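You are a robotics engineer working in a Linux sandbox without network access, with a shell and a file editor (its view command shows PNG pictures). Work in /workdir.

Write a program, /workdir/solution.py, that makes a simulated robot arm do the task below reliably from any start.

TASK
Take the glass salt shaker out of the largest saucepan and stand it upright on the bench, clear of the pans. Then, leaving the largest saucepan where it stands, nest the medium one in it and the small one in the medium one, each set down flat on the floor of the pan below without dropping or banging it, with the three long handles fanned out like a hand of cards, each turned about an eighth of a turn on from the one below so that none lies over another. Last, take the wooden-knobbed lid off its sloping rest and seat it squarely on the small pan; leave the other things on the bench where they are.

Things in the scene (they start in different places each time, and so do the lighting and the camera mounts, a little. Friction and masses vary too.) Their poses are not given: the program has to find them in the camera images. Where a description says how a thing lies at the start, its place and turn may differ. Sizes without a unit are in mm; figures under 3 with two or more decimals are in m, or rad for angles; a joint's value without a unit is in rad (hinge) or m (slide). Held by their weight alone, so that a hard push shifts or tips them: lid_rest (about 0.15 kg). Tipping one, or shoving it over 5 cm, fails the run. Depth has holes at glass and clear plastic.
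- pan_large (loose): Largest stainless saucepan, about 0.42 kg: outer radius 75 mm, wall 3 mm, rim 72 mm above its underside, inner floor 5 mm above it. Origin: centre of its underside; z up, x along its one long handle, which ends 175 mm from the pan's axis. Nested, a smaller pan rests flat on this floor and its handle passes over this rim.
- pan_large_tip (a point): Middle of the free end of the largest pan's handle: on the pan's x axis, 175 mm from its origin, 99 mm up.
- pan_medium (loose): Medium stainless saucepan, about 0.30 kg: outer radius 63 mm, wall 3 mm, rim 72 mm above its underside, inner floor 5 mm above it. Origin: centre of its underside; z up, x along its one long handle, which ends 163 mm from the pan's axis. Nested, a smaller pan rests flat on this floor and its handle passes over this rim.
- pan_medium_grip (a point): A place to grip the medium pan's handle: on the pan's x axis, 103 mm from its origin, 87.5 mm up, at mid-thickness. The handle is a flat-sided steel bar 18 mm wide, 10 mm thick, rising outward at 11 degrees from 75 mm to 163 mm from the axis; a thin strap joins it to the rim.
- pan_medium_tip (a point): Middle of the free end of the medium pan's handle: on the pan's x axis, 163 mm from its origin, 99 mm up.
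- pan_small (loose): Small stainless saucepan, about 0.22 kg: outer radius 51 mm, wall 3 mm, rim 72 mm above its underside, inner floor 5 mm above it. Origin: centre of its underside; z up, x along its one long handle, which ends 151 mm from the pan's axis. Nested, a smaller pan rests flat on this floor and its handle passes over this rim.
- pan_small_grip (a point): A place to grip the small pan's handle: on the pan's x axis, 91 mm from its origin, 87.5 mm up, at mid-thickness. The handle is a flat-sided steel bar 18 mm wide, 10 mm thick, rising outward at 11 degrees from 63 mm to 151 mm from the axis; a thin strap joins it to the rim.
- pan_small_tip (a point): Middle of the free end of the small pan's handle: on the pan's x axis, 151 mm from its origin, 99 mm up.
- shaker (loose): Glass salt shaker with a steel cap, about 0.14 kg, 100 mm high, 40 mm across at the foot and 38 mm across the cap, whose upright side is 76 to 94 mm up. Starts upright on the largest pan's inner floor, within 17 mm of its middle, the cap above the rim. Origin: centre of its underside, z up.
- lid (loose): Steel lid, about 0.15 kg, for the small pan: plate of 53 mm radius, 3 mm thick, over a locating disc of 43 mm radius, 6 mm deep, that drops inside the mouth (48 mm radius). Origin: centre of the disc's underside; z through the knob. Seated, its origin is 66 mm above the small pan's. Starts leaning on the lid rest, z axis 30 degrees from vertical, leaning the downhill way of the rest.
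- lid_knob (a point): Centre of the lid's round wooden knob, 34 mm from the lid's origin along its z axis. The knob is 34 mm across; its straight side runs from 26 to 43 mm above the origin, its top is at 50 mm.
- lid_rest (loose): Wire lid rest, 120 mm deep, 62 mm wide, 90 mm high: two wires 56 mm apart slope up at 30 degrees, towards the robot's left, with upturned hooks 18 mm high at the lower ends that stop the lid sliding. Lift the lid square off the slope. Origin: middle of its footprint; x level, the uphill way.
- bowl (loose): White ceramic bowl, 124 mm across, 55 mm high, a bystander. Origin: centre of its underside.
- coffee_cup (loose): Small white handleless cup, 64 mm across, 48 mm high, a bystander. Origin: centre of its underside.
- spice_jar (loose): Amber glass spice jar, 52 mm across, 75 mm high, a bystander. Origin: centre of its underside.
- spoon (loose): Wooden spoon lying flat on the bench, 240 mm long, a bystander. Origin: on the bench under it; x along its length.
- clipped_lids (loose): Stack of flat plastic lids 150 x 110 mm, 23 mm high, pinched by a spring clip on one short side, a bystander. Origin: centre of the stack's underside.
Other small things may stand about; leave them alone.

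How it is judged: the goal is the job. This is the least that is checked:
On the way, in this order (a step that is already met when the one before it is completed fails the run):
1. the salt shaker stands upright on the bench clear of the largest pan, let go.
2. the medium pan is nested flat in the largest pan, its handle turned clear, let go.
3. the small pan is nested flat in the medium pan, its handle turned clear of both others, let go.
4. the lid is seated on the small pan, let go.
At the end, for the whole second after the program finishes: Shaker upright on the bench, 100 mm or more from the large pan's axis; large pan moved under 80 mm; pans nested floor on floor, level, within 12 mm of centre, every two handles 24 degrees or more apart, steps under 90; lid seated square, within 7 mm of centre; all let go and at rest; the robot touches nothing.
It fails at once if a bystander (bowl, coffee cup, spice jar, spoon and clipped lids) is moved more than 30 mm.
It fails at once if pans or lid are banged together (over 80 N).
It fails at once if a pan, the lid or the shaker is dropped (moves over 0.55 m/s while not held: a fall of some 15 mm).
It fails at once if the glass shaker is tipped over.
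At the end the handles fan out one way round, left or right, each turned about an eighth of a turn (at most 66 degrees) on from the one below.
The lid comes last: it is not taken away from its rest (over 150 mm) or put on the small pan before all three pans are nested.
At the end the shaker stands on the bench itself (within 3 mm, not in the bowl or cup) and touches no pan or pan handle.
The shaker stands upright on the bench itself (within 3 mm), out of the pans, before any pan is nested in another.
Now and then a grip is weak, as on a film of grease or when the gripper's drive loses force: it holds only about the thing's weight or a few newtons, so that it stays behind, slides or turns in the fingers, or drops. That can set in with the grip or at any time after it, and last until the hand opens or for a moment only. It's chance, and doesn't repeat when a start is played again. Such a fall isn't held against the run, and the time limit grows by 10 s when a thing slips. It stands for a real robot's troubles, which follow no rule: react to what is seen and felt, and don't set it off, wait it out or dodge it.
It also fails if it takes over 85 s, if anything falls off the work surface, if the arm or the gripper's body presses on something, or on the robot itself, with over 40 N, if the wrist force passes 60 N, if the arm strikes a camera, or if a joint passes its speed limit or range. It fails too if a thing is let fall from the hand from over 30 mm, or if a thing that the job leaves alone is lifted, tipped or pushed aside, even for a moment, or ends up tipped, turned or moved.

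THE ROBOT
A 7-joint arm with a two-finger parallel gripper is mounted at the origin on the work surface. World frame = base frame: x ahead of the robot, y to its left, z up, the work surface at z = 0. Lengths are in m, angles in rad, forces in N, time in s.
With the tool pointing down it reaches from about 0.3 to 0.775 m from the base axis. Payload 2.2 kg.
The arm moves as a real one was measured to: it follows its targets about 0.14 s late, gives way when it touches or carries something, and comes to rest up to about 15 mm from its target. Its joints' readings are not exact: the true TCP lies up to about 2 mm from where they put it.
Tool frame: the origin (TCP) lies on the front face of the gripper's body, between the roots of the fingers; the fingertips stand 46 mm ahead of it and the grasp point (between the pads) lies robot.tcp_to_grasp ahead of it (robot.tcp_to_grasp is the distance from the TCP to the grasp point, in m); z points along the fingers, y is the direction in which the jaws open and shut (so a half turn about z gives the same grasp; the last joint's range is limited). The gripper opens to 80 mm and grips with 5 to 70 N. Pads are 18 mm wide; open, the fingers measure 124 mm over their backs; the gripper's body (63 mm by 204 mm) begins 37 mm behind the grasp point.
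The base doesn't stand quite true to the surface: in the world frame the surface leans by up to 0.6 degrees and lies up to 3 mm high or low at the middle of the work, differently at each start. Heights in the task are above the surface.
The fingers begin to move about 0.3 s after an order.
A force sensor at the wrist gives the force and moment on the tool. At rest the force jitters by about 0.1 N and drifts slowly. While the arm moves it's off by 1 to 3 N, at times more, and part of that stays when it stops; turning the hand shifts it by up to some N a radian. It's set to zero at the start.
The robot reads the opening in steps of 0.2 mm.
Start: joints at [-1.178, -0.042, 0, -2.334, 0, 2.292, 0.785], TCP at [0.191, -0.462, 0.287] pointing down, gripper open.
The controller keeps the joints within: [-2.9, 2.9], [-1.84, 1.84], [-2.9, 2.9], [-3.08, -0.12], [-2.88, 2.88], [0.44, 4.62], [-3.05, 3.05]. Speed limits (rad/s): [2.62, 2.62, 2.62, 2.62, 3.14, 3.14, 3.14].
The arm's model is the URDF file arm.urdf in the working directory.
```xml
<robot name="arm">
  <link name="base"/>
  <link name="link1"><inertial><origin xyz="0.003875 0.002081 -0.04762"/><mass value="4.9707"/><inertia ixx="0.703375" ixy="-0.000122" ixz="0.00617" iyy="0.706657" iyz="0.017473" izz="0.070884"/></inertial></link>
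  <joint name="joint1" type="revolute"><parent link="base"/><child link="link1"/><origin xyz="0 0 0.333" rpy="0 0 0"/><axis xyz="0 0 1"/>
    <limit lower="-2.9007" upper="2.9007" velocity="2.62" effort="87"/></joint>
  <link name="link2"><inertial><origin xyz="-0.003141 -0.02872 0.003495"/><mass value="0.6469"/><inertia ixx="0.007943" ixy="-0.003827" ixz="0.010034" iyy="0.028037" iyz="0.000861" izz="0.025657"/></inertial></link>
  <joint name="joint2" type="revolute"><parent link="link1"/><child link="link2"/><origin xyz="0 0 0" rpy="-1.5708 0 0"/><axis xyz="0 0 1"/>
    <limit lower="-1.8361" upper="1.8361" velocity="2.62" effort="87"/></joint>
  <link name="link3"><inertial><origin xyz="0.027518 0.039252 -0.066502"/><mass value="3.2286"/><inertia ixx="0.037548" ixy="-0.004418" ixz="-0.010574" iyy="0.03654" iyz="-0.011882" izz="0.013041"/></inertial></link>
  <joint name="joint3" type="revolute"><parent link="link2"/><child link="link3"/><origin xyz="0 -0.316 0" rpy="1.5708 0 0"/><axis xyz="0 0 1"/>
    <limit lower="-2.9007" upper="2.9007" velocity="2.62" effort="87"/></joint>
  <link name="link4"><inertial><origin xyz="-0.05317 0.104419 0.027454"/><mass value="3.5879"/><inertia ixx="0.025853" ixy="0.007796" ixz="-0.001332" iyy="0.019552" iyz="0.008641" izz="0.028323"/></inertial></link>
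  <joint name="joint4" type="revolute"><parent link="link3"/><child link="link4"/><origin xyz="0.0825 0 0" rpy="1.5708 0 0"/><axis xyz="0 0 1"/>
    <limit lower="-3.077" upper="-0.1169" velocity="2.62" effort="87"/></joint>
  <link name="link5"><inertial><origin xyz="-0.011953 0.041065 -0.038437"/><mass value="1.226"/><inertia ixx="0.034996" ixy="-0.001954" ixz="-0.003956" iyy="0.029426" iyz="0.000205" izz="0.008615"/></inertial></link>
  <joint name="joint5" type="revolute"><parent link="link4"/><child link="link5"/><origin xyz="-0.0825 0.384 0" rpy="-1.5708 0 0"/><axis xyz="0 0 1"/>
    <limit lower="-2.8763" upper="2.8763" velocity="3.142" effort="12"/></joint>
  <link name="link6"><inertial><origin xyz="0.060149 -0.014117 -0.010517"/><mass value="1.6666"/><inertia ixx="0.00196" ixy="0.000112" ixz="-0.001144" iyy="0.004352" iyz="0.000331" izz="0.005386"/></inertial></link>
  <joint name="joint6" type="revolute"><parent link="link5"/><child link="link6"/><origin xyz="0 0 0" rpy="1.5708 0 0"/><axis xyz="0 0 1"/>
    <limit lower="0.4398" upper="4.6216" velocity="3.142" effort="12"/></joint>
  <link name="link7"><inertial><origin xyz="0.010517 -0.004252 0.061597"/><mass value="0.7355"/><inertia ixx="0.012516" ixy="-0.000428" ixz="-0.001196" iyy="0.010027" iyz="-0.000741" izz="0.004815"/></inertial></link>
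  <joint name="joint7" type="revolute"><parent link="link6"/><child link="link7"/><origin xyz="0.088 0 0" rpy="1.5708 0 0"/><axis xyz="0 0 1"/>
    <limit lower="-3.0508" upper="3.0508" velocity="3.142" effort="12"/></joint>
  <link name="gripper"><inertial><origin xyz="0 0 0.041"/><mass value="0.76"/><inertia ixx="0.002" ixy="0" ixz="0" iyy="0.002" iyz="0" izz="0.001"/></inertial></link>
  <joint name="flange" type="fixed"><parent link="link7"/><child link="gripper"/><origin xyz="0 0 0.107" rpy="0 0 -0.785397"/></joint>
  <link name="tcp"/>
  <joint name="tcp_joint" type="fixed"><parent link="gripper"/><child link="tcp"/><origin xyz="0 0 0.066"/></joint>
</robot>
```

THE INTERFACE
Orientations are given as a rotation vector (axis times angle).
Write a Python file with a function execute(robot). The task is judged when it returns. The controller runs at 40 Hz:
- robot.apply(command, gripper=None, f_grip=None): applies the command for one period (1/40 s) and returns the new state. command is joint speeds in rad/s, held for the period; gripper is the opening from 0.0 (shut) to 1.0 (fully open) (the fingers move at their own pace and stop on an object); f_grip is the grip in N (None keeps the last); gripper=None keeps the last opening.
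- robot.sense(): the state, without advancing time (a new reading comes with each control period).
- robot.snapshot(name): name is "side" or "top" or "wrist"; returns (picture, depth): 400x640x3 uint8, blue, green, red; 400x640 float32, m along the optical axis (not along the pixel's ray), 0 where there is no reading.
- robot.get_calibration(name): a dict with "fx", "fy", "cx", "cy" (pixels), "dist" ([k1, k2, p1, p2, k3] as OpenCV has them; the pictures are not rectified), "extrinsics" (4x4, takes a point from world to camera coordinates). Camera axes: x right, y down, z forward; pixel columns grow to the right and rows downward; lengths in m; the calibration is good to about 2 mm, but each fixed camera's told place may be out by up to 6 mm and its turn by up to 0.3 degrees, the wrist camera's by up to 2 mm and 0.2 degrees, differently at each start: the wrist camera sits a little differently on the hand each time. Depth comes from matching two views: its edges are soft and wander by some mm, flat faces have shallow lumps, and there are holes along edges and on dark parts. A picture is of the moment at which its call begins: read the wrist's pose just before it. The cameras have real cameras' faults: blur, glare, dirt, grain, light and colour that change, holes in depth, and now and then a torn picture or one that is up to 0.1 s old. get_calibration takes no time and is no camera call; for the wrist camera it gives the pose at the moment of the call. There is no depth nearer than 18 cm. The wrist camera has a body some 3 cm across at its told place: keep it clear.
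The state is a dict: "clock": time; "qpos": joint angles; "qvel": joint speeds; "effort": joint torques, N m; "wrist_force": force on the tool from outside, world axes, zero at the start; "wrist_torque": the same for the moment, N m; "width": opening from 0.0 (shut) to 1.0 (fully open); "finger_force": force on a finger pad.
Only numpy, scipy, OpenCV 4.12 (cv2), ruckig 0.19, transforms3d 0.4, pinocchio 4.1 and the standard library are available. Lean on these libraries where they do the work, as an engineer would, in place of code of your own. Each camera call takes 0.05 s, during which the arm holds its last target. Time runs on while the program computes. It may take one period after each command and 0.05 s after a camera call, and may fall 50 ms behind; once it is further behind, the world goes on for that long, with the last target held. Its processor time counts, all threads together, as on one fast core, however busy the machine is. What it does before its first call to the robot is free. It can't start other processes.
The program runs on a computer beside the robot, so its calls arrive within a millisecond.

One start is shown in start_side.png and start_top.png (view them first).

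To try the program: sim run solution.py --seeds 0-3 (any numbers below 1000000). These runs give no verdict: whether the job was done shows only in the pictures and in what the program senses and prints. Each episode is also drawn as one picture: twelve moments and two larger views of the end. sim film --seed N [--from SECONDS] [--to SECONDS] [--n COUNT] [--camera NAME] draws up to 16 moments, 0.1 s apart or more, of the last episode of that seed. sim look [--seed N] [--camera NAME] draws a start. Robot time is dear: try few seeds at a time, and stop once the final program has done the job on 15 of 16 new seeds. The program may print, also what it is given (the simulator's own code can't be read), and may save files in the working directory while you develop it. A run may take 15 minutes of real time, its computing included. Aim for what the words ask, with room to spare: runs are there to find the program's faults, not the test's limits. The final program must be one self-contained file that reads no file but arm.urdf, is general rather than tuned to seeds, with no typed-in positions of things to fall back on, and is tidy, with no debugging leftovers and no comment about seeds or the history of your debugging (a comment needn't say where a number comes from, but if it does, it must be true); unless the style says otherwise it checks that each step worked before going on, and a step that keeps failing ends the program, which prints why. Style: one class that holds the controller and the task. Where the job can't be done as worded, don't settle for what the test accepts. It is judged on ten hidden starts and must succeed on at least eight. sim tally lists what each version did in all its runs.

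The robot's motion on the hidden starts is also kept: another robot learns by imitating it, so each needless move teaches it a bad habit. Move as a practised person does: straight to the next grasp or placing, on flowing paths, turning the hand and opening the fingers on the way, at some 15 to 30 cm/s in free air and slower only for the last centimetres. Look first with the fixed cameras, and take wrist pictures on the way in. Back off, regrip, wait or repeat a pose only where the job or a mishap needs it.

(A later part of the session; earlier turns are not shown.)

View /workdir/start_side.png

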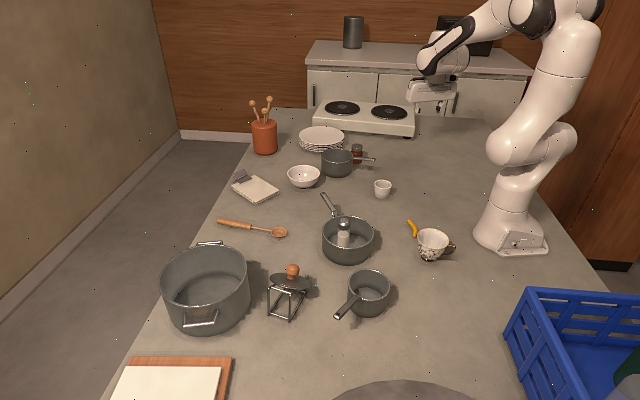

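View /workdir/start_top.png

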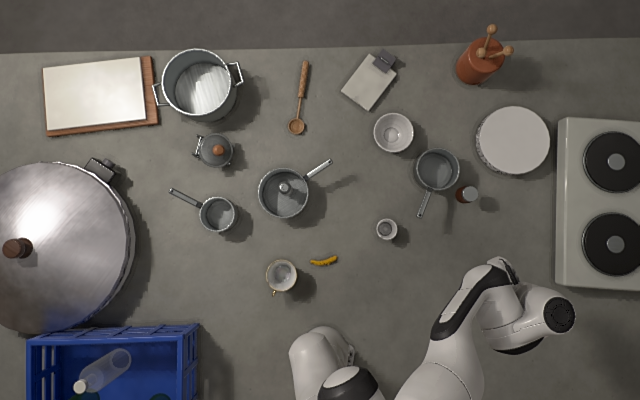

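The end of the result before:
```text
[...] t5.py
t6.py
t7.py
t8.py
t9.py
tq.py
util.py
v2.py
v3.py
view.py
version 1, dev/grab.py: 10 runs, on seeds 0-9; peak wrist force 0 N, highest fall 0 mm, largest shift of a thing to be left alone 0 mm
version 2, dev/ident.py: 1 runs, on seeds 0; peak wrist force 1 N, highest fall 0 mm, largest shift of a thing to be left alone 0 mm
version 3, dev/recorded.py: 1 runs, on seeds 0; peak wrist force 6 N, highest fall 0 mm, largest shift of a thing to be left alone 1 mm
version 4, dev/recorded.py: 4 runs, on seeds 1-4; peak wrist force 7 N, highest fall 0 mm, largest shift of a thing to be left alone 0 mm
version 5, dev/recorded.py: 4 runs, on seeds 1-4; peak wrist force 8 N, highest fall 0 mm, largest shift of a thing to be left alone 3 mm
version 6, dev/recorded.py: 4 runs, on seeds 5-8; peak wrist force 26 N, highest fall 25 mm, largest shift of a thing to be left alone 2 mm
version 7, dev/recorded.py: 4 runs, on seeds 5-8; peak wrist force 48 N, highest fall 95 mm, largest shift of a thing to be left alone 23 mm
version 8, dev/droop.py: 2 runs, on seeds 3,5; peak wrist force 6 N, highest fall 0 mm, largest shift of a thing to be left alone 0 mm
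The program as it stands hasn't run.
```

```bash
cd /workdir && cat dev/inject.py dev/plot.py dev/dips.py dev/marg.py; cat dev/droop.py | tail -50
```

```bash
cd /workdir && PYTHONPATH=dev python3 dev/dips.py $(seq 0 16) 2>&1 | tail -60; OMP_NUM_THREADS=1 PYTHONPATH=dev python3 dev/t9.py
```

```text

# ---- dev fault injection: (thing, kind, delay after grip)
import json as _js
def _claim():
    sc=_js.load(open('dev/scen.json'))
    for i,x in enumerate(sc):
        try: open(f'dev/claim{i}','x'); print('scenario',x); return x
        except FileExistsError: pass
    return []
SC=_claim(); ST={}
def HOOK(o,L,g,f):
    t=o.state['clock']; L['mask']=0
    for i,(name,kind,delay) in enumerate(SC):
        s=ST.setdefault(i,{})
        if s.get('over'): continue
        if o.held and o.held.name==name: s.setdefault('t0',t)
        if 't0' not in s: continue
        if g>0: s['over']=1; continue
        if t-s['t0']>=delay:
            if kind in('weak','grease') or (kind=='blip' and t-s['t0']<delay+.15):
                if kind!='weak': L['mask']=f
                f=5
            if kind=='drop' and t-s['t0']<delay+.12: g=.7
    return g,f
import sys; sys.path.insert(0,'.')
from solution import *
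from armsim import Fake
import pickle
k=int(sys.argv[1]); L=pickle.load(open(f'runs/r{k}.pkl','rb')); log=L['log']
t0,t1=(float(sys.argv[2]),float(sys.argv[3])) if len(sys.argv)>2 else (0,99)
log=[s for s in log if t0<=s['clock']<=t1]
c=PanNester(Fake()); t=np.array([s['clock'] for s in log])
H=np.array([c.pose_from(*c.kinematics(s['qpos']),s['plan'][3]) for s in log]); P=np.array([s['plan'] for s in log])
tq=np.array([s['wrist_torque']@c.rotation(h) for s,h in zip(log,H)])
rows=[('err mm',(H-P)[:,:3]*1e3,8),('speed cm/s, z cm',np.c_[np.linalg.norm(np.gradient(H[:,:3],t,axis=0),axis=1),H[:,2]]*100,40),('force',np.array([s['wrist_force'] for s in log]),12),('moment',np.array([[s['mom']] for s in log]),.8),('finger N, width mm',np.array([[s['finger_force'],s['width']*80,5*bool(s['held'])] for s in log]),80),('cmd',np.array([s['cmd'][[0,1,3]] for s in log]),2)]
W=1800; ims=[]
for n,y,r in rows:
    im=np.full((200,W,3),255,'u1'); x=((t-t[0])/(t[-1]-t[0])*(W-1)); z0=195 if n[:2] in('sp','fi') else 100; sc=z0/r
    for s in range(int(t[0])+1,int(t[-1])+1):
        X=int((s-t[0])/(t[-1]-t[0])*(W-1)); im[:,X]=220; cv2.putText(im,str(s),(X,198),0,.35,(0,0,0))
    for f in (-.5,0,.5): im[min(199,int(z0-f*r*sc))]=200
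    for j in range(y.shape[1]): cv2.polylines(im,[np.int32(np.c_[x,z0-y[:,j]*sc])],False,[(0,0,255),(0,160,0),(255,0,0)][j])
    cv2.putText(im,f'{n} range {r}',(5,15),0,.5,(0,0,0)); im[0]=0; ims.append(im)
cv2.imwrite('dev/a.png',np.vstack(ims))
import sys,pickle,numpy as np,os
for k in sys.argv[1:]:
    if not os.path.getsize(f'runs/r{k}.pkl'): continue
    log=pickle.load(open(f'runs/r{k}.pkl','rb'))['log']; last=-9; n=0
    for i,s in enumerate(log):
        if s['held'] and not log[i-1]['held']: t0=s['clock']; n+=1
        F=70 if s['held'] and 'pan' in s['held'] else 40
        if s['held'] and s['finger_force']<.9*F:
            if s['clock']-last>.2: print(k,s['held'],round(s['clock'],2),'after',round(s['clock']-t0,2),[round(x['finger_force']) for x in log[i:i+10]])
            last=s['clock']
    print(k,'grips',n)
import sys,pickle,numpy as np
for k in sys.argv[1:]:
    log=pickle.load(open(f'runs/r{k}.pkl','rb'))['log']; out={}
    for a,s in zip(log,log[1:]):
        if s['held'] and 'pan' in s['held'] and s['plan'][2]-s['picked'][2]>.025:
            tw=-np.cos(s['hold'][1])*9.81*(.3 if s['held'][0]=='m' else .22)*.8*s['hold'][0][0]
            out.setdefault(s['held'],[]).append(max((a['mom']-s['empty'])/tw,(s['mom']-s['empty'])/tw))
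    print(k,{n:(round(float(min(v)),2),round(float(np.mean(v[:8])),2)) for n,v in out.items()})
                if placed:
                    self.withdraw(placed)
                if todo:
                    self.opening = todo[0].width + FINGER_ROOM
                    self.go(self.view_pose(steps[0][1]))
                if placed:
                    self.confirm(placed)
                    placed = None
                if todo:
                    self.transfer(todo[0], steps)
                    placed = todo.pop(0)
            except Mishap as mishap:
                thing = mishap.thing
                self.tries[thing] += 1
                print(f"At {self.state['clock']:.1f} s {mishap}.")
                self.recover(thing)
                todo, placed = [other for other in todo if other is not thing], None
                if not self.in_place(thing):
                    if self.tries[thing] >= MAX_TRIES:
                        raise Failure(f"{mishap}, after {MAX_TRIES} tries") from None
                    todo.insert(0, thing)
        self.until(lambda: not self.legs)


def execute(robot):
    try:
        PanNester(robot).run()
    except Failure as reason:
        print(f"Stopped: {reason}.")

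def execute(robot):
    import pickle,os
    c=PanNester(robot); c.survey(); out=[]; c.fan=.8
    c.go(c.view_pose(c.hand_for(c.large.pose,Hold(np.array([0,0,.09]),-c.large.pose[3],0)))); c.until(lambda:not c.legs); c.align_maps(c.measure([c.large]))
    for pan,k in ((c.medium,0),(c.small,1)):
      for flip in (0,1):
        c.tick()
        hold=min((Hold(pan.grips[0],np.pi*(flip+2*j),0.) for j in (-2,-1,0,1)),key=lambda h:c.stretch(c.hand_for(pan.pose,h)))
        c.opening=.042; c.go(c.view_pose(c.hand_for(pan.pose,hold))); c.pick(pan,hold); c.secure(pan); g=c.picked_at.copy()
        for n in ((0,2,3) if flip==k else (0,3,4)):
            c.go(np.r_[g[:2],.23,g[3:]]); c.until(lambda:not c.legs)
            c.grip_force=5
            for i in range(n): c.tick()
            c.grip_force=70; c.until(lambda:0,timeout=.2)
            v=c.wrist_view(); h=c.hand_pose(); 
            if n:
                free=np.median(c.lifts); c.go(g,(.09,.5)); c.until(lambda:not c.legs or c.lifts[-1]-free>3.5); c.halt()
            out.append((pan.name,tuple(hold),h,v[0],v[1],c.rest[2]-g[2] if n else 0,robot.snapshot('wrist')[0] if 0 else None))
        c.grip_force=10; c.go(g,SEEK); c.until(lambda:not c.legs); c.let_go(pan); c.withdraw(pan); c.until(lambda:not c.legs); c.search(pan,c.wrist_view())
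    pickle.dump(out,open('data/droop.pkl','wb'))
```

```text
0 grips 4
5 grips 4
6 grips 4
7 grips 4
8 medium pan 10.71 after 1.35 [31, 21, 70, 70, 70, 70, 70, 70, 70, 70]
8 grips 5
9 grips 1
10 shaker 4.53 after 0.3 [3, 0, 0, 0, 0, 0, 0, 0, 0, 0]
10 small pan 22.64 after 1.23 [5, 5, 5, 5, 5, 5, 5, 5, 5, 5]
10 grips 4
11 medium pan 11.35 after 1.3 [0, 0, 0, 0, 0, 0, 0, 0, 0, 0]
11 lid 29.36 after 1.0 [5, 5, 5, 5, 5, 5, 5, 5, 5, 5]
11 grips 6
13 medium pan 10.2 after 0.0 [5, 5, 5, 5, 5, 5, 5, 5, 5, 5]
13 lid 31.3 after 1.6 [1, 0, 0, 0, 0, 0, 0, 0, 0, 0]
13 grips 6
14 medium pan 11.35 after 1.45 [39, 22, 70, 70, 70, 70, 70, 70, 70, 70]
14 medium pan 11.8 after 1.9 [5, 5, 5, 5, 5, 5, 69, 69, 69, 69]
14 medium pan 15.28 after 5.38 [10, 10, 10, 10, 10, 10, 10, 10, 10, 10]
14 medium pan 21.63 after 0.17 [41, 34, 32, 31, 31, 70, 70, 70, 70, 70]
14 small pan 29.16 after 1.73 [0, 0, 0, 0, 0, 0, 0, 0, 0, 0]
14 grips 5
15 medium pan 11.05 after 1.0 [5, 5, 5, 5, 5, 5, 5, 5, 5, 5]
15 lid 36.88 after 2.3 [1, 0, 0, 0, 0, 0, 0, 0, 0, 0]
15 grips 5
16 medium pan 10.59 after 1.12 [5, 5, 5, 5, 5, 70, 70, 70, 59, 45]
16 medium pan 12.57 after 3.1 [10, 10, 10, 10, 10, 10, 10, 10, 10, 10]
16 medium pan 25.8 after 0.45 [42, 31, 27, 70, 70, 70, 70, 70, 70, 70]
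16 medium pan 27.75 after 2.4 [10, 10, 10, 10, 10, 10, 10, 10, 10, 10]
16 small pan 40.1 after 1.2 [5, 5, 5, 5, 5, 5, 5, 5, 5, 5]
16 grips 7
Traceback (most recent call last):
  File "/workdir/dev/t9.py", line 2, in <module>
    from solution import *
  File "/workdir/solution.py", line 10, in <module>
    import cv2
ModuleNotFoundError: No module named 'cv2'
```

```bash
cd /workdir && echo $PYTHONPATH; python3 dev/plot.py 8 9 12.5 && cp dev/a.png dev/b.png; python3 dev/plot.py 14 9.5 12.5; grep -n "carry_path\|plan " ev/r8.txt ev/r14.txt | cut -c1-330 | head -20
```

View /workdir/dev/b.png

View /workdir/dev/a.png

```text
ev/r8.txt:2:  0.53-  0.72 plan [] 187ms (np.float64(-45.0), [([-45. , -10.6]), ([30., 39.]), ([ 70., 174.]), ([110., 110.])])
ev/r8.txt:9:  3.57-  3.64 carry_path ['shaker'] 54ms [(([498.8, -67. , 180.5]), 0.5), (([ 288. , -224. ,  180.5]), 0.8)]
ev/r8.txt:13:  6.29-  6.29 plan [] 39ms (np.float64(-45.0), [([30., 38.]), ([ 70., 173.]), ([110., 110.])])
ev/r8.txt:20:  9.04-  9.13 carry_path ['medium pan'] 106ms [(([ 347.3, -318.1,   88.2]), 0.25), (([ 311.3, -318.1,   88.2]), 0.25), (([ 311.3, -318.1,  213.1]), 0.4), (([ 416.8, -123.7,  213.1]), 0.65)]
ev/r8.txt:32: 14.91- 15.01 plan [] 150ms (np.float64(-45.0), [([30.8, 38. ]), ([ 70., 173.]), ([110., 110.])])
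ev/r8.txt:36: 16.41- 16.41 carry_path ['medium pan'] 62ms [(([ 318.6, -356.5,  213.1]), 0.5), (([ 416.8, -123.7,  213.1]), 0.65)]
ev/r8.txt:40: 19.51- 19.51 plan [] 30ms (np.float64(-45.0), [([ 70., 173.]), ([110., 110.])])
ev/r8.txt:48: 23.38- 23.38 carry_path ['small pan'] 24ms [(([434.8, 337.6, 188.4]), 0.5), (([395.5, -52.3, 188.4]), 0.5)]
ev/r8.txt:52: 26.83- 26.83 plan [] 27ms (np.float64(-45.0), [([110., 110.])])
ev/r8.txt:60: 30.26- 30.26 carry_path ['lid'] 32ms [(([ 646.1, -309.9,  104.3]), 0.25), (([ 646.1, -309.9,  143.4]), 0.8), (([495.6, -64. , 143.4]), 0.5)]
ev/r14.txt:2:  0.63-  0.86 plan [] 227ms (np.float64(45.0), [([0., 0.]), ([-10.,  35.]), ([16., 80.]), ([90., 90.])])
ev/r14.txt:9:  4.11-  4.18 carry_path ['shaker'] 72ms [(([454.2,  27.4, 183. ]), 0.5), (([632., -80., 183.]), 0.8)]
ev/r14.txt:13:  6.61-  6.75 plan [] 154ms (np.float64(45.0), [([-10.,  35.]), ([16., 80.]), ([90., 90.])])
ev/r14.txt:20:  9.60-  9.65 carry_path ['medium pan'] 52ms [(([ 488.8, -328.3,  182.6]), 0.5), (([544.9,  83.8, 182.6]), 0.5)]
ev/r14.txt:34: 19.68- 19.78 plan [] 205ms (np.float64(45.0), [([18.3, 35. ]), ([16., 80.]), ([90., 90.])])
ev/r14.txt:38: 21.16- 21.16 carry_path ['medium pan'] 57ms [(([ 563.8, -154.7,  182.6]), 0.5), (([544.9,  83.8, 182.6]), 0.5)]
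ev/r14.txt:42: 24.01- 24.01 plan [] 42ms (np.float64(45.0), [([16., 80.]), ([90., 90.])])
ev/r14.txt:50: 27.13- 27.13 carry_path ['small pan'] 25ms [(([470.9, 384.2, 190.6]), 0.5), (([483.4, 125.4, 190.6]), 0.5)]
ev/r14.txt:62: 32.03- 32.03 plan [] 47ms (np.float64(45.0), [([90., 90.])])
ev/r14.txt:69: 34.98- 34.98 carry_path ['lid'] 34ms [(([ 637. , -263.4,  104.4]), 0.25), (([ 637. , -263.4,  145.5]), 0.8), (([462.8,  31.6, 145.5]), 0.5)]
```

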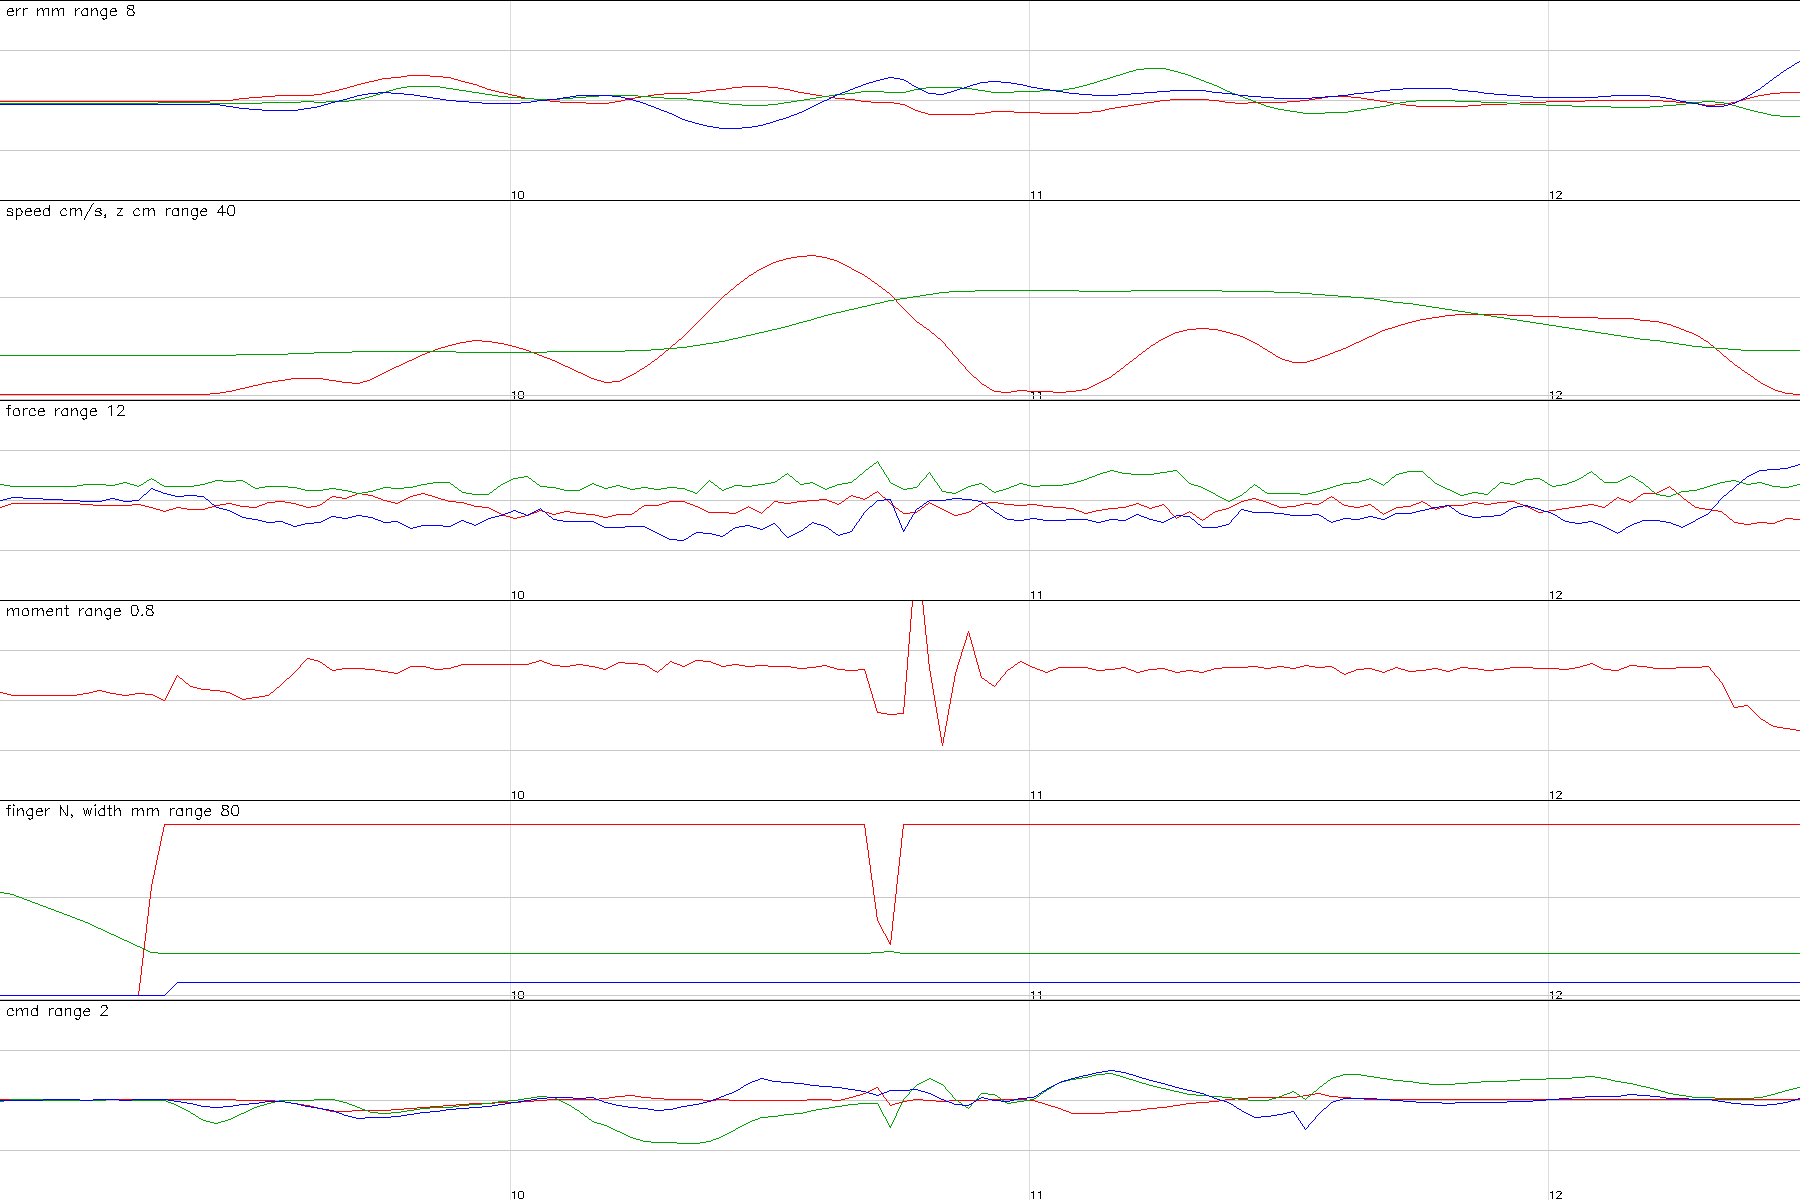

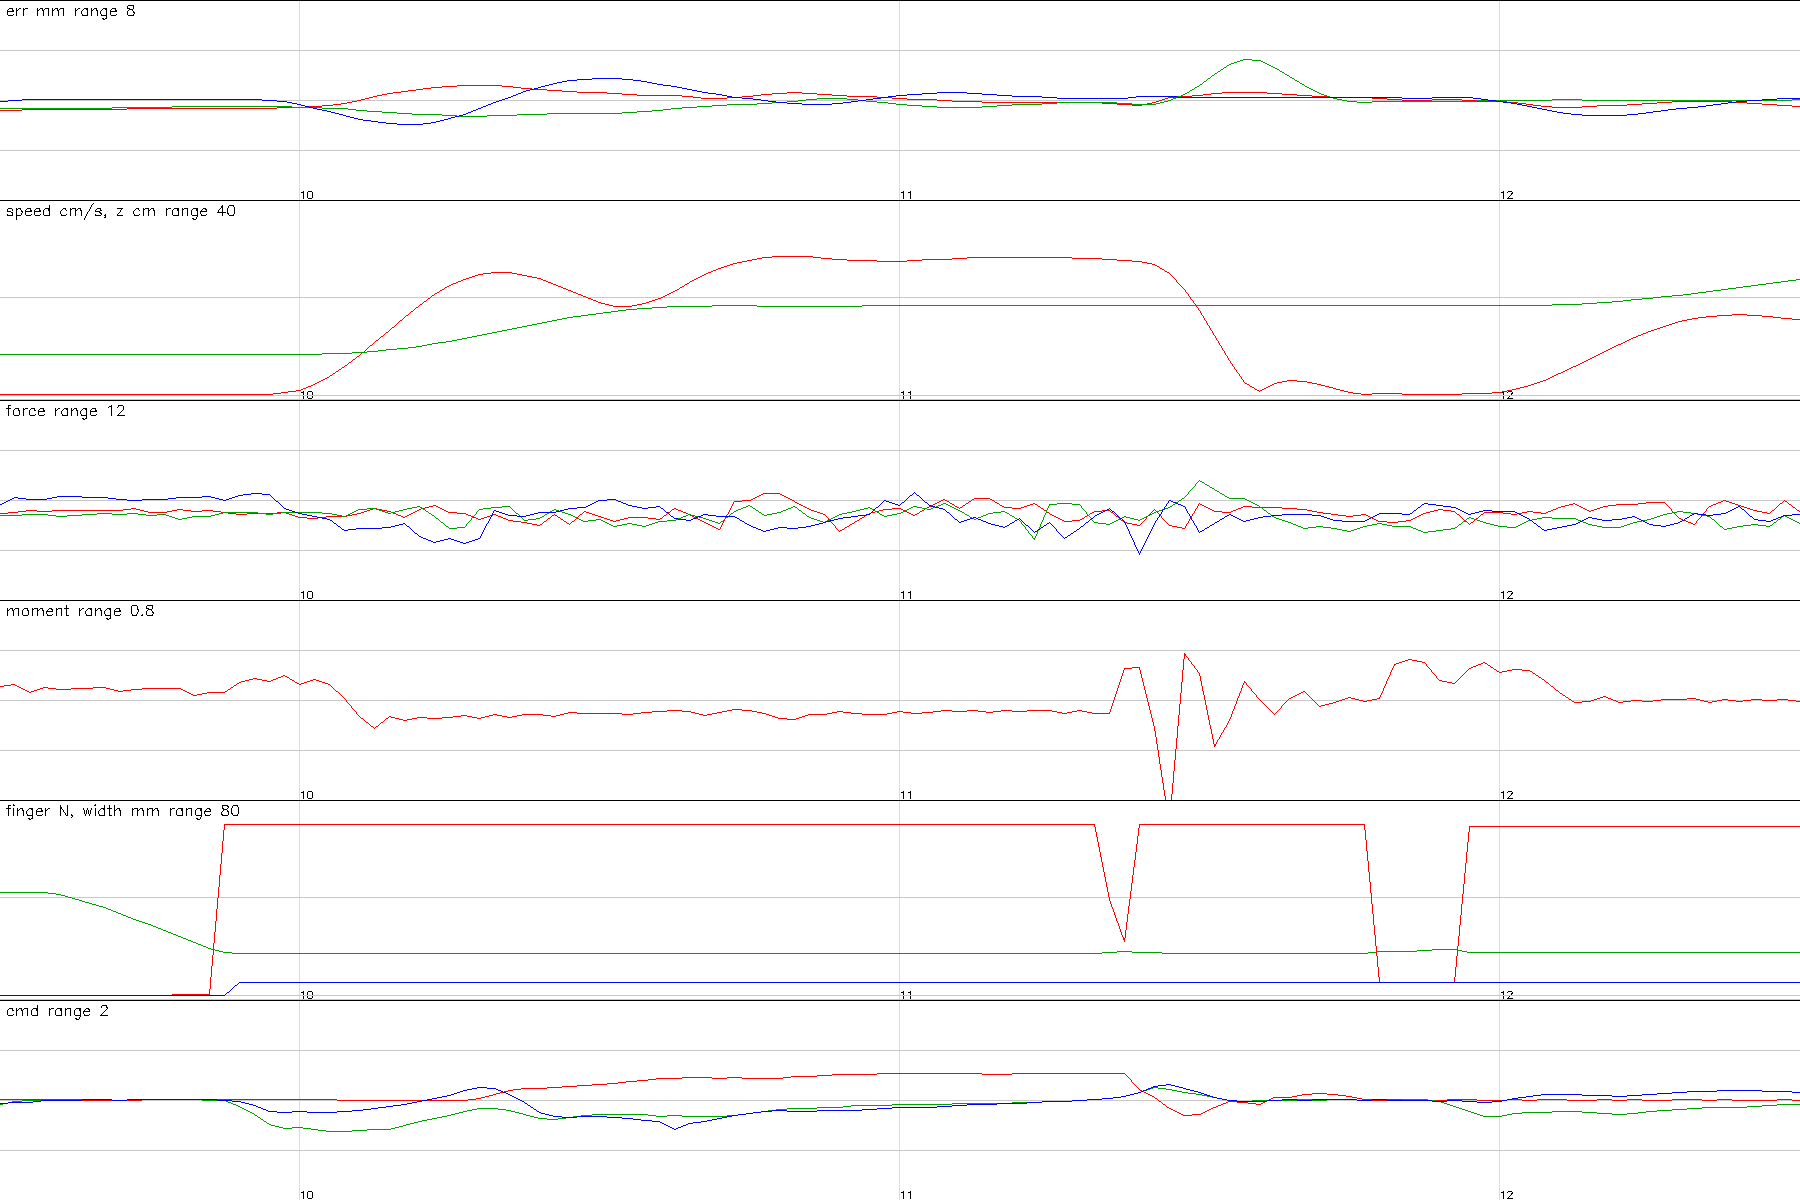

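```bash
cd /workdir && cp solution.py dev/v4.py && PYTHONPATH=dev:$PYTHONPATH python3 - <<'E'
from ed import *
rep("from scipy import ndimage\n","from scipy import ndimage, optimize\n")
rep("""        swing = axes[0] @ J[:3] @ (self.state["qvel"] - speed) / DT
""","""        swing = axes[0] @ (J[:3] @ (self.state["qvel"] - speed) / DT + 9.81 * UP[:3])
""")
rep("""LOOSE_GRIP = 10""","""MOST_DROOP = np.radians(25)  # up to this, the hand tilts to level a pan that has swung down
LOOSE_GRIP = 10""")
between("""        # The fit stands if the camera""","    def handle_turn",'''        # The fit stands if the camera sees the surface, its upper part too, rather than through it.
        solid = thing.points[(facing > 0.3) & (thing.points[:, 2] > (0.08 if thing is self.shaker else 0))]
        pixels, expected, inside = self.project(camera, self.to_world(pose, solid))
        seen = depth[pixels[inside, 1], pixels[inside, 0]]
        beyond, upper = (seen - expected[inside])[seen > 0], solid[inside, 2][seen > 0] > 0.03
        matched, missing = np.abs(beyond) < 0.004, beyond > 0.006
        stands = (matched.sum() > 60 and missing.sum() < 0.25 * matched.sum()
                  and matched[upper].sum() > max(15, missing[upper].sum()))
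        return (matched.sum() - 3 * missing.sum() if stands else 0), pose

''')
rep("""    # ------------------------------------------------------------------ planning
""",'''    def see_hold(self, pan):
        """How a pan now lies in the fingers. It is too near the wrist camera for depth, so its
        outline is matched to the hole that it leaves against the bench far below."""
        camera, depth, _ = self.wrist_view()
        hand, depth = self.hand_pose(), depth[::3, ::3]
        points = (self.rays["wrist"] * depth[..., None]) @ camera[:3, :3].T + camera[:3, 3]
        distance = np.linalg.norm(points - hand[:3], axis=2)
        votes = np.select([(depth == 0) | (distance < 0.13), distance > 0.2], [1.0, -1.0])
        votes[96:] = 0  # the hand itself fills the foot of the picture
        votes = cv2.resize(votes, None, fx=3, fy=3)[1:401, 1:641]
        body = np.array([[pan.radius * np.cos(turn), pan.radius * np.sin(turn), z]
                         for turn, z in product(np.arange(32) * np.pi / 16, (0, RIM))])
        bar = np.array([self.handle_point(pan.radius, out) + np.array([0, y * left, z * up])
                        for y, z in ((.009, 0), (.0075, .003), (.004, .005))
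                        for out, left, up in product((0.012, 0.100), (-1, 1), (-1, 1))])

        def hold_for(degrees, along, across):
            return Hold(self.hold.point + 1e-3 * np.array([along, across, 0]), self.hold.yaw,
                        -np.radians(degrees))

        def misfit(guess):
            pose, mask = self.thing_in(hand, hold_for(*guess)), np.zeros(votes.shape, np.uint8)
            for part in (body, bar):
                pixels = self.project(camera, self.to_world(pose, part))[0]
                cv2.fillConvexPoly(mask, cv2.convexHull(np.int32(pixels)), 1)
            return -cv2.mean(votes, mask)[0] * cv2.countNonZero(mask)

        guess = min(product(range(-20, 65, 5), (0, 10, 20), (0,)), key=misfit)
        options = dict(initial_simplex=guess + 3 * np.eye(4, 3), xatol=0.2, fatol=20)
        return hold_for(*optimize.minimize(misfit, guess, method="Nelder-Mead", options=options).x)

    # ------------------------------------------------------------------ planning
''')
between("    def free_spot","    def shaker_cost",'''    def free_spot(self, thing, yaw, cost, droop=0.0):
        """The hand's pose for standing the held thing on bare bench where a cost map is least,
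        with room to come down swung by `droop`."""
        others = [other for other in self.things if other is not thing]
        taken = ndimage.binary_opening(self.busy, np.ones((2, 2))) | self.footprints(others)
        room, from_base = self.room(taken), self.distances_from(np.zeros(2))
        cost = cost + 6 * np.maximum(thing.radius + 0.04 - room, 0)
        cost[(room < thing.radius + 0.02) | (from_base < 0.35) | (from_base > 0.72)] = np.inf
        tree = self.obstacles(thing, self.poses())
        outlines = {angle: self.carried_outline(thing, angle) for angle in (0.0, droop / 2, droop)}
        for index in np.argsort(cost, axis=None)[:min(np.isfinite(cost).sum(), 4000):8]:
            spot = np.array(np.unravel_index(index, MAP_SHAPE)) * CELL + MAP_CORNER
            hand = self.hand_for(np.r_[spot, self.bench @ [*spot, 1], yaw - self.hold.yaw, 0, 0], self.hold)
            poses = [(self.on_edge(thing, hand, angle), outline) for angle, outline in outlines.items()]
            if all(self.reachable(pose) and self.clearance(tree, outline, pose) > 0.015
                   for pose, outline in poses):
                return hand
        raise Failure(f"there is no free place on the bench for the {thing.name}")

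''')
between("    def twist_felt","    def watch_hold",'''    def twist_of(self, pan):
        """The moment about the jaws' axis of a pan held out level."""
        return -np.cos(self.hold.yaw) * 9.81 * pan.mass * 0.8 * self.hold.point[0]

    def gripping_firmly(self, thing):
        return self.state["finger_force"] > 0.7 * thing.force

    def barely_lifted(self):
        moved = self.planned() - self.picked_at
        return np.linalg.norm(moved[:2]) < 0.03 and moved[2] < 0.04

''')
between("        thing, moved = self.held","    def pick",'''        thing = self.held
        # The shaker and the lid hang straight from any grip: once under way, they are taken on.
        if not self.gripping_firmly(thing) and (thing.has_handle or self.barely_lifted()):
            raise Mishap(thing, "was held too weakly")
        # A pan held out by its handle twists the wrist, and that twist goes when it swings down.
        # The sensor's zero wanders as the hand turns, so the zero is followed slowly.
        if thing.has_handle and not thing.pose[4:].any() and self.planned()[2] > self.picked_at[2] + 0.018:
            twist = self.twist_of(thing)
            felt = (np.array(self.moments)[-2:] - self.empty_moment) / twist
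            if felt.max() < 0.4:
                raise Mishap(thing, "turned in the fingers")
            self.empty_moment += np.clip(0.2 * (felt[-1] - 1) * twist, -0.015, 0.015)

''')
rep("""self.until(lambda: self.state["finger_force"] > 0.8 * thing.force, timeout=0.8)""","""self.until(lambda: self.gripping_firmly(thing), timeout=0.8)""")
between("    def transfer","    def confirm",'''    def transfer(self, thing, steps):
        """Pick a thing up and set it down where it belongs."""
        hold, _, place = steps[0]
        self.pick(thing, hold)
        if thing is self.shaker:
            goal = self.thing_in(self.free_spot(thing, place[3], self.shaker_cost(steps[1:])), hold)
        else:
            goal = self.goal_of(thing, self.poses(), self.fan)
            turn = self.wrap(goal[3] + hold.yaw - place[3]) if thing.has_handle else 0.0
            goal[3] = place[3] + turn - hold.yaw
        end = self.hand_for(goal, hold)
        path = self.carry_path(thing, self.picked_at, end, self.carried_outline(thing))
        self.secure(thing)
        while True:
            try:
                self.follow(path, self.watch_grip)
                self.lower(thing, end, self.watch_grip)
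                break
            except Mishap as mishap:
                if not self.regain(thing, goal):
                    raise
                self.report(mishap)
                end = self.hand_for(goal, self.hold)
                path = self.carry_path(thing, self.rest, end, self.carried_outline(thing))
        if thing.has_handle and self.rest[2] > end[2] + 0.008:
            raise Mishap(thing, f"wouldn't go into the {self.below[thing].name}")
        thing.pose = goal
        self.let_go(thing)

''')
between("    def droop_of","    def on_edge",'''    def report(self, mishap):
        self.tries[mishap.thing] += 1
        print(f"At {self.state['clock']:.1f} s {mishap}.")

    def inspect(self, pan):
        """Stop, lift a pan that has slipped clear of everything and see how it lies in the fingers."""
        self.brake()
        self.watch_hold()
        if self.rest[2] < INSPECT_HEIGHT - 0.005:
            self.go(np.r_[self.rest[:2], INSPECT_HEIGHT, self.rest[3:]], CAREFUL)
            self.until(lambda: not self.legs, self.watch_hold)
        return self.see_hold(pan)

    def regain(self, thing, goal):
        """Take on a pan that slipped a little and is gripped firmly again, as it now lies in the
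        fingers. Returns whether it can be carried on to its goal like that."""
        if not thing.has_handle or self.barely_lifted() or self.tries[thing] >= MAX_TRIES:
            return False
        hold = self.inspect(thing)
        if not (self.gripping_firmly(thing) and -hold.upright < MOST_DROOP
                and self.reachable(self.hand_for(goal, hold))):
            return False
        self.hold = hold
        self.empty_moment = np.mean(list(self.moments)[-4:]) - self.twist_of(thing)
        return True

''')
rep("VIEW_RISE = 0.125","INSPECT_HEIGHT = 0.24  # from here the bench stands out behind a pan in the hand\nVIEW_RISE = 0.125")
between("        here, end = self.destination(), self.picked_at","            touch = self.on_edge",'''        if self.barely_lifted() and not (thing.has_handle and thing.pose[4:].any()):
            end = self.picked_at
            path = [(np.r_[end[:2], self.rest[2], end[3:]], CAREFUL, 0.3)]
        else:
            seen = self.inspect(thing) if thing.has_handle else self.hold
            here, droop = self.rest, self.hold.upright - seen.upright
            self.hold = self.hold._replace(point=seen.point)
            end = self.free_spot(thing, here[3], self.distances_from(self.thing_in(here, seen)), droop)
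''')
rep("""            before = stack[-1].pose
            self.measure(stack[-1:], pictures=3)
            for pan in stack[:-1]:
""","""            before = stack[-1].pose
            self.measure(stack[-1:], pictures=3)
            stack[-1].pose[2] = before[2]
            for pan in stack[:-1]:
""")
rep("""                self.tries[thing] += 1
                print(f"At {self.state['clock']:.1f} s {mishap}.")
""","""                self.report(mishap)
""")
between("    def to_go","    def time_left","")
save()
E
sed -i 's/put_aside lay_down/put_aside lay_down see_hold regain/; s/                elif n==.survey.: x=/                elif n=="see_hold": x=(r.point-self.hold.point)*1e3,np.degrees(r.upright)\n&/' dev/rec.py; cat dev/refit.py; grep -n "lid" ev/r15.txt | cut -c1-150 | tail -30
```

```text
import sys,time; sys.path.insert(0,'.')
from solution import *
from armsim import Fake
import pickle
np.set_printoptions(precision=1,suppress=True,linewidth=220)
for k in sys.argv[1:]:
    L=pickle.load(open(f'runs/r{k}.pkl','rb')); r=Fake(); c=PanNester(r); c.tick=lambda **k:0; r.apply=lambda *a:0
    tops=[p for p in L['pics'] if p[0]=='top']; r.D['top']=r.D['top2']=tops[0][2:]; c.rays['top']=c.pixel_rays('top',1); c.survey(); N={t.name:t for t in c.things}; T=[]
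    for i,n,p0,(s0,p1) in L['fits']:
        if L['pics'][i][1]['clock']>float(__import__('os').environ.get('T',99)): break
        r.D['wrist']=L['pics'][i][2:]; t=time.time(); v=c.wrist_view(); s,p=c.fit(N[n],p0,v); T.append(time.time()-t)
        d=(p-p1)*[1e3,1e3,1e3,57,57,57]
        if abs(d).max()>1.5 or not s: print(k,round(L['pics'][i][1]['clock'],2),n,s0,s,d)
        if s: N[n].pose=p
    print(k,'ms',np.mean(T)*1e3,np.max(T)*1e3)
76: 39.73- 39.73 fit ['lid'] 21ms (374, ([ 550.2,  112.9,    5.3, -100.1,    4.3,   -1.1]))
77: 39.83- 39.83 fit ['lid'] 18ms (373, ([ 549.6,  111.7,    4.9, -100.1,    5. ,   -1.1]))
78: 39.93- 39.93 fit ['lid'] 11ms (369, ([ 549.7,  112.3,    5.1, -100.1,    4.8,   -1.1]))
79: 39.56- 40.63 pick ['lid'] 176ms EXC
80: 42.16- 42.16 fit ['lid'] 20ms (396, ([ 555. ,  111.5,    5.6, -100.1,    3.6,   -1.1]))
81: 42.16- 42.16 fit ['lid'] 20ms (387, ([ 555.2,  111.7,    5.6, -100.1,    3.6,   -1.3]))
82: 42.16- 42.16 search ['lid'] 50ms 
83: 42.23- 42.23 fit ['lid'] 11ms (378, ([ 554.7,  111.3,    5.5, -100.1,    4. ,   -1.5]))
84: 42.33- 42.33 fit ['lid'] 13ms (391, ([ 554.6,  111.6,    5.5, -100.1,    3.8,   -1.4]))
87: 40.63- 42.56 recover ['lid'] 304ms 
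89: 42.63- 42.63 fit ['lid'] 12ms (388, ([ 555.5,  112.3,    5.4, -100.1,    3.9,   -1. ]))
90: 42.73- 42.73 fit ['lid'] 18ms (376, ([ 554. ,  112.1,    5.5, -100.1,    4.2,   -1.6]))
91: 42.83- 42.83 fit ['lid'] 17ms (373, ([ 554.9,  112.2,    5.4, -100.1,    3.8,   -1.3]))
92: 42.56- 43.46 pick ['lid'] 151ms EXC
93: 44.86- 44.86 fit ['lid'] 21ms (354, ([ 554.6,  112. ,    5.5, -100.1,    4.1,   -1.3]))
94: 44.86- 44.86 fit ['lid'] 20ms (353, ([ 554.6,  112.2,    5.5, -100.1,    4.1,   -1.2]))
95: 44.86- 44.86 search ['lid'] 53ms 
96: 44.93- 44.93 fit ['lid'] 21ms (338, ([ 554. ,  112.4,    5.5, -100.1,    3.8,   -1.3]))
97: 45.03- 45.03 fit ['lid'] 18ms (339, ([ 554.2,  112.1,    5.5, -100.1,    3.9,   -1.3]))
100: 43.46- 45.26 recover ['lid'] 325ms 
102: 45.33- 45.33 fit ['lid'] 11ms (325, ([ 553.3,  111.5,    5.4, -100.1,    4. ,   -1.5]))
103: 45.43- 45.43 fit ['lid'] 11ms (338, ([ 553.5,  111.7,    5.4, -100.1,    4.1,   -1.4]))
104: 45.26- 46.13 pick ['lid'] 103ms EXC
105: 47.66- 47.66 fit ['lid'] 20ms (266, ([ 552.5,  111.4,    5.4, -100.1,    3.9,   -1.9]))
106: 47.66- 47.66 fit ['lid'] 13ms (255, ([ 551.7,  111.9,    5.5, -100.1,    3.7,   -2.1]))
107: 47.66- 47.66 search ['lid'] 41ms 
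108: 47.73- 47.73 fit ['lid'] 22ms (214, ([ 551. ,  112.8,    5.5, -100.1,    3.1,   -2.7]))
109: 47.83- 47.83 fit ['lid'] 13ms (266, ([ 551.2,  111. ,    5.4, -100.1,    3.7,   -2.3]))
110: 47.93- 47.93 fit ['lid'] 20ms (252, ([ 551.4,  112.7,    5.4, -100.1,    3.5,   -2. ]))
113: 46.13- 48.16 recover ['lid'] 367ms
```

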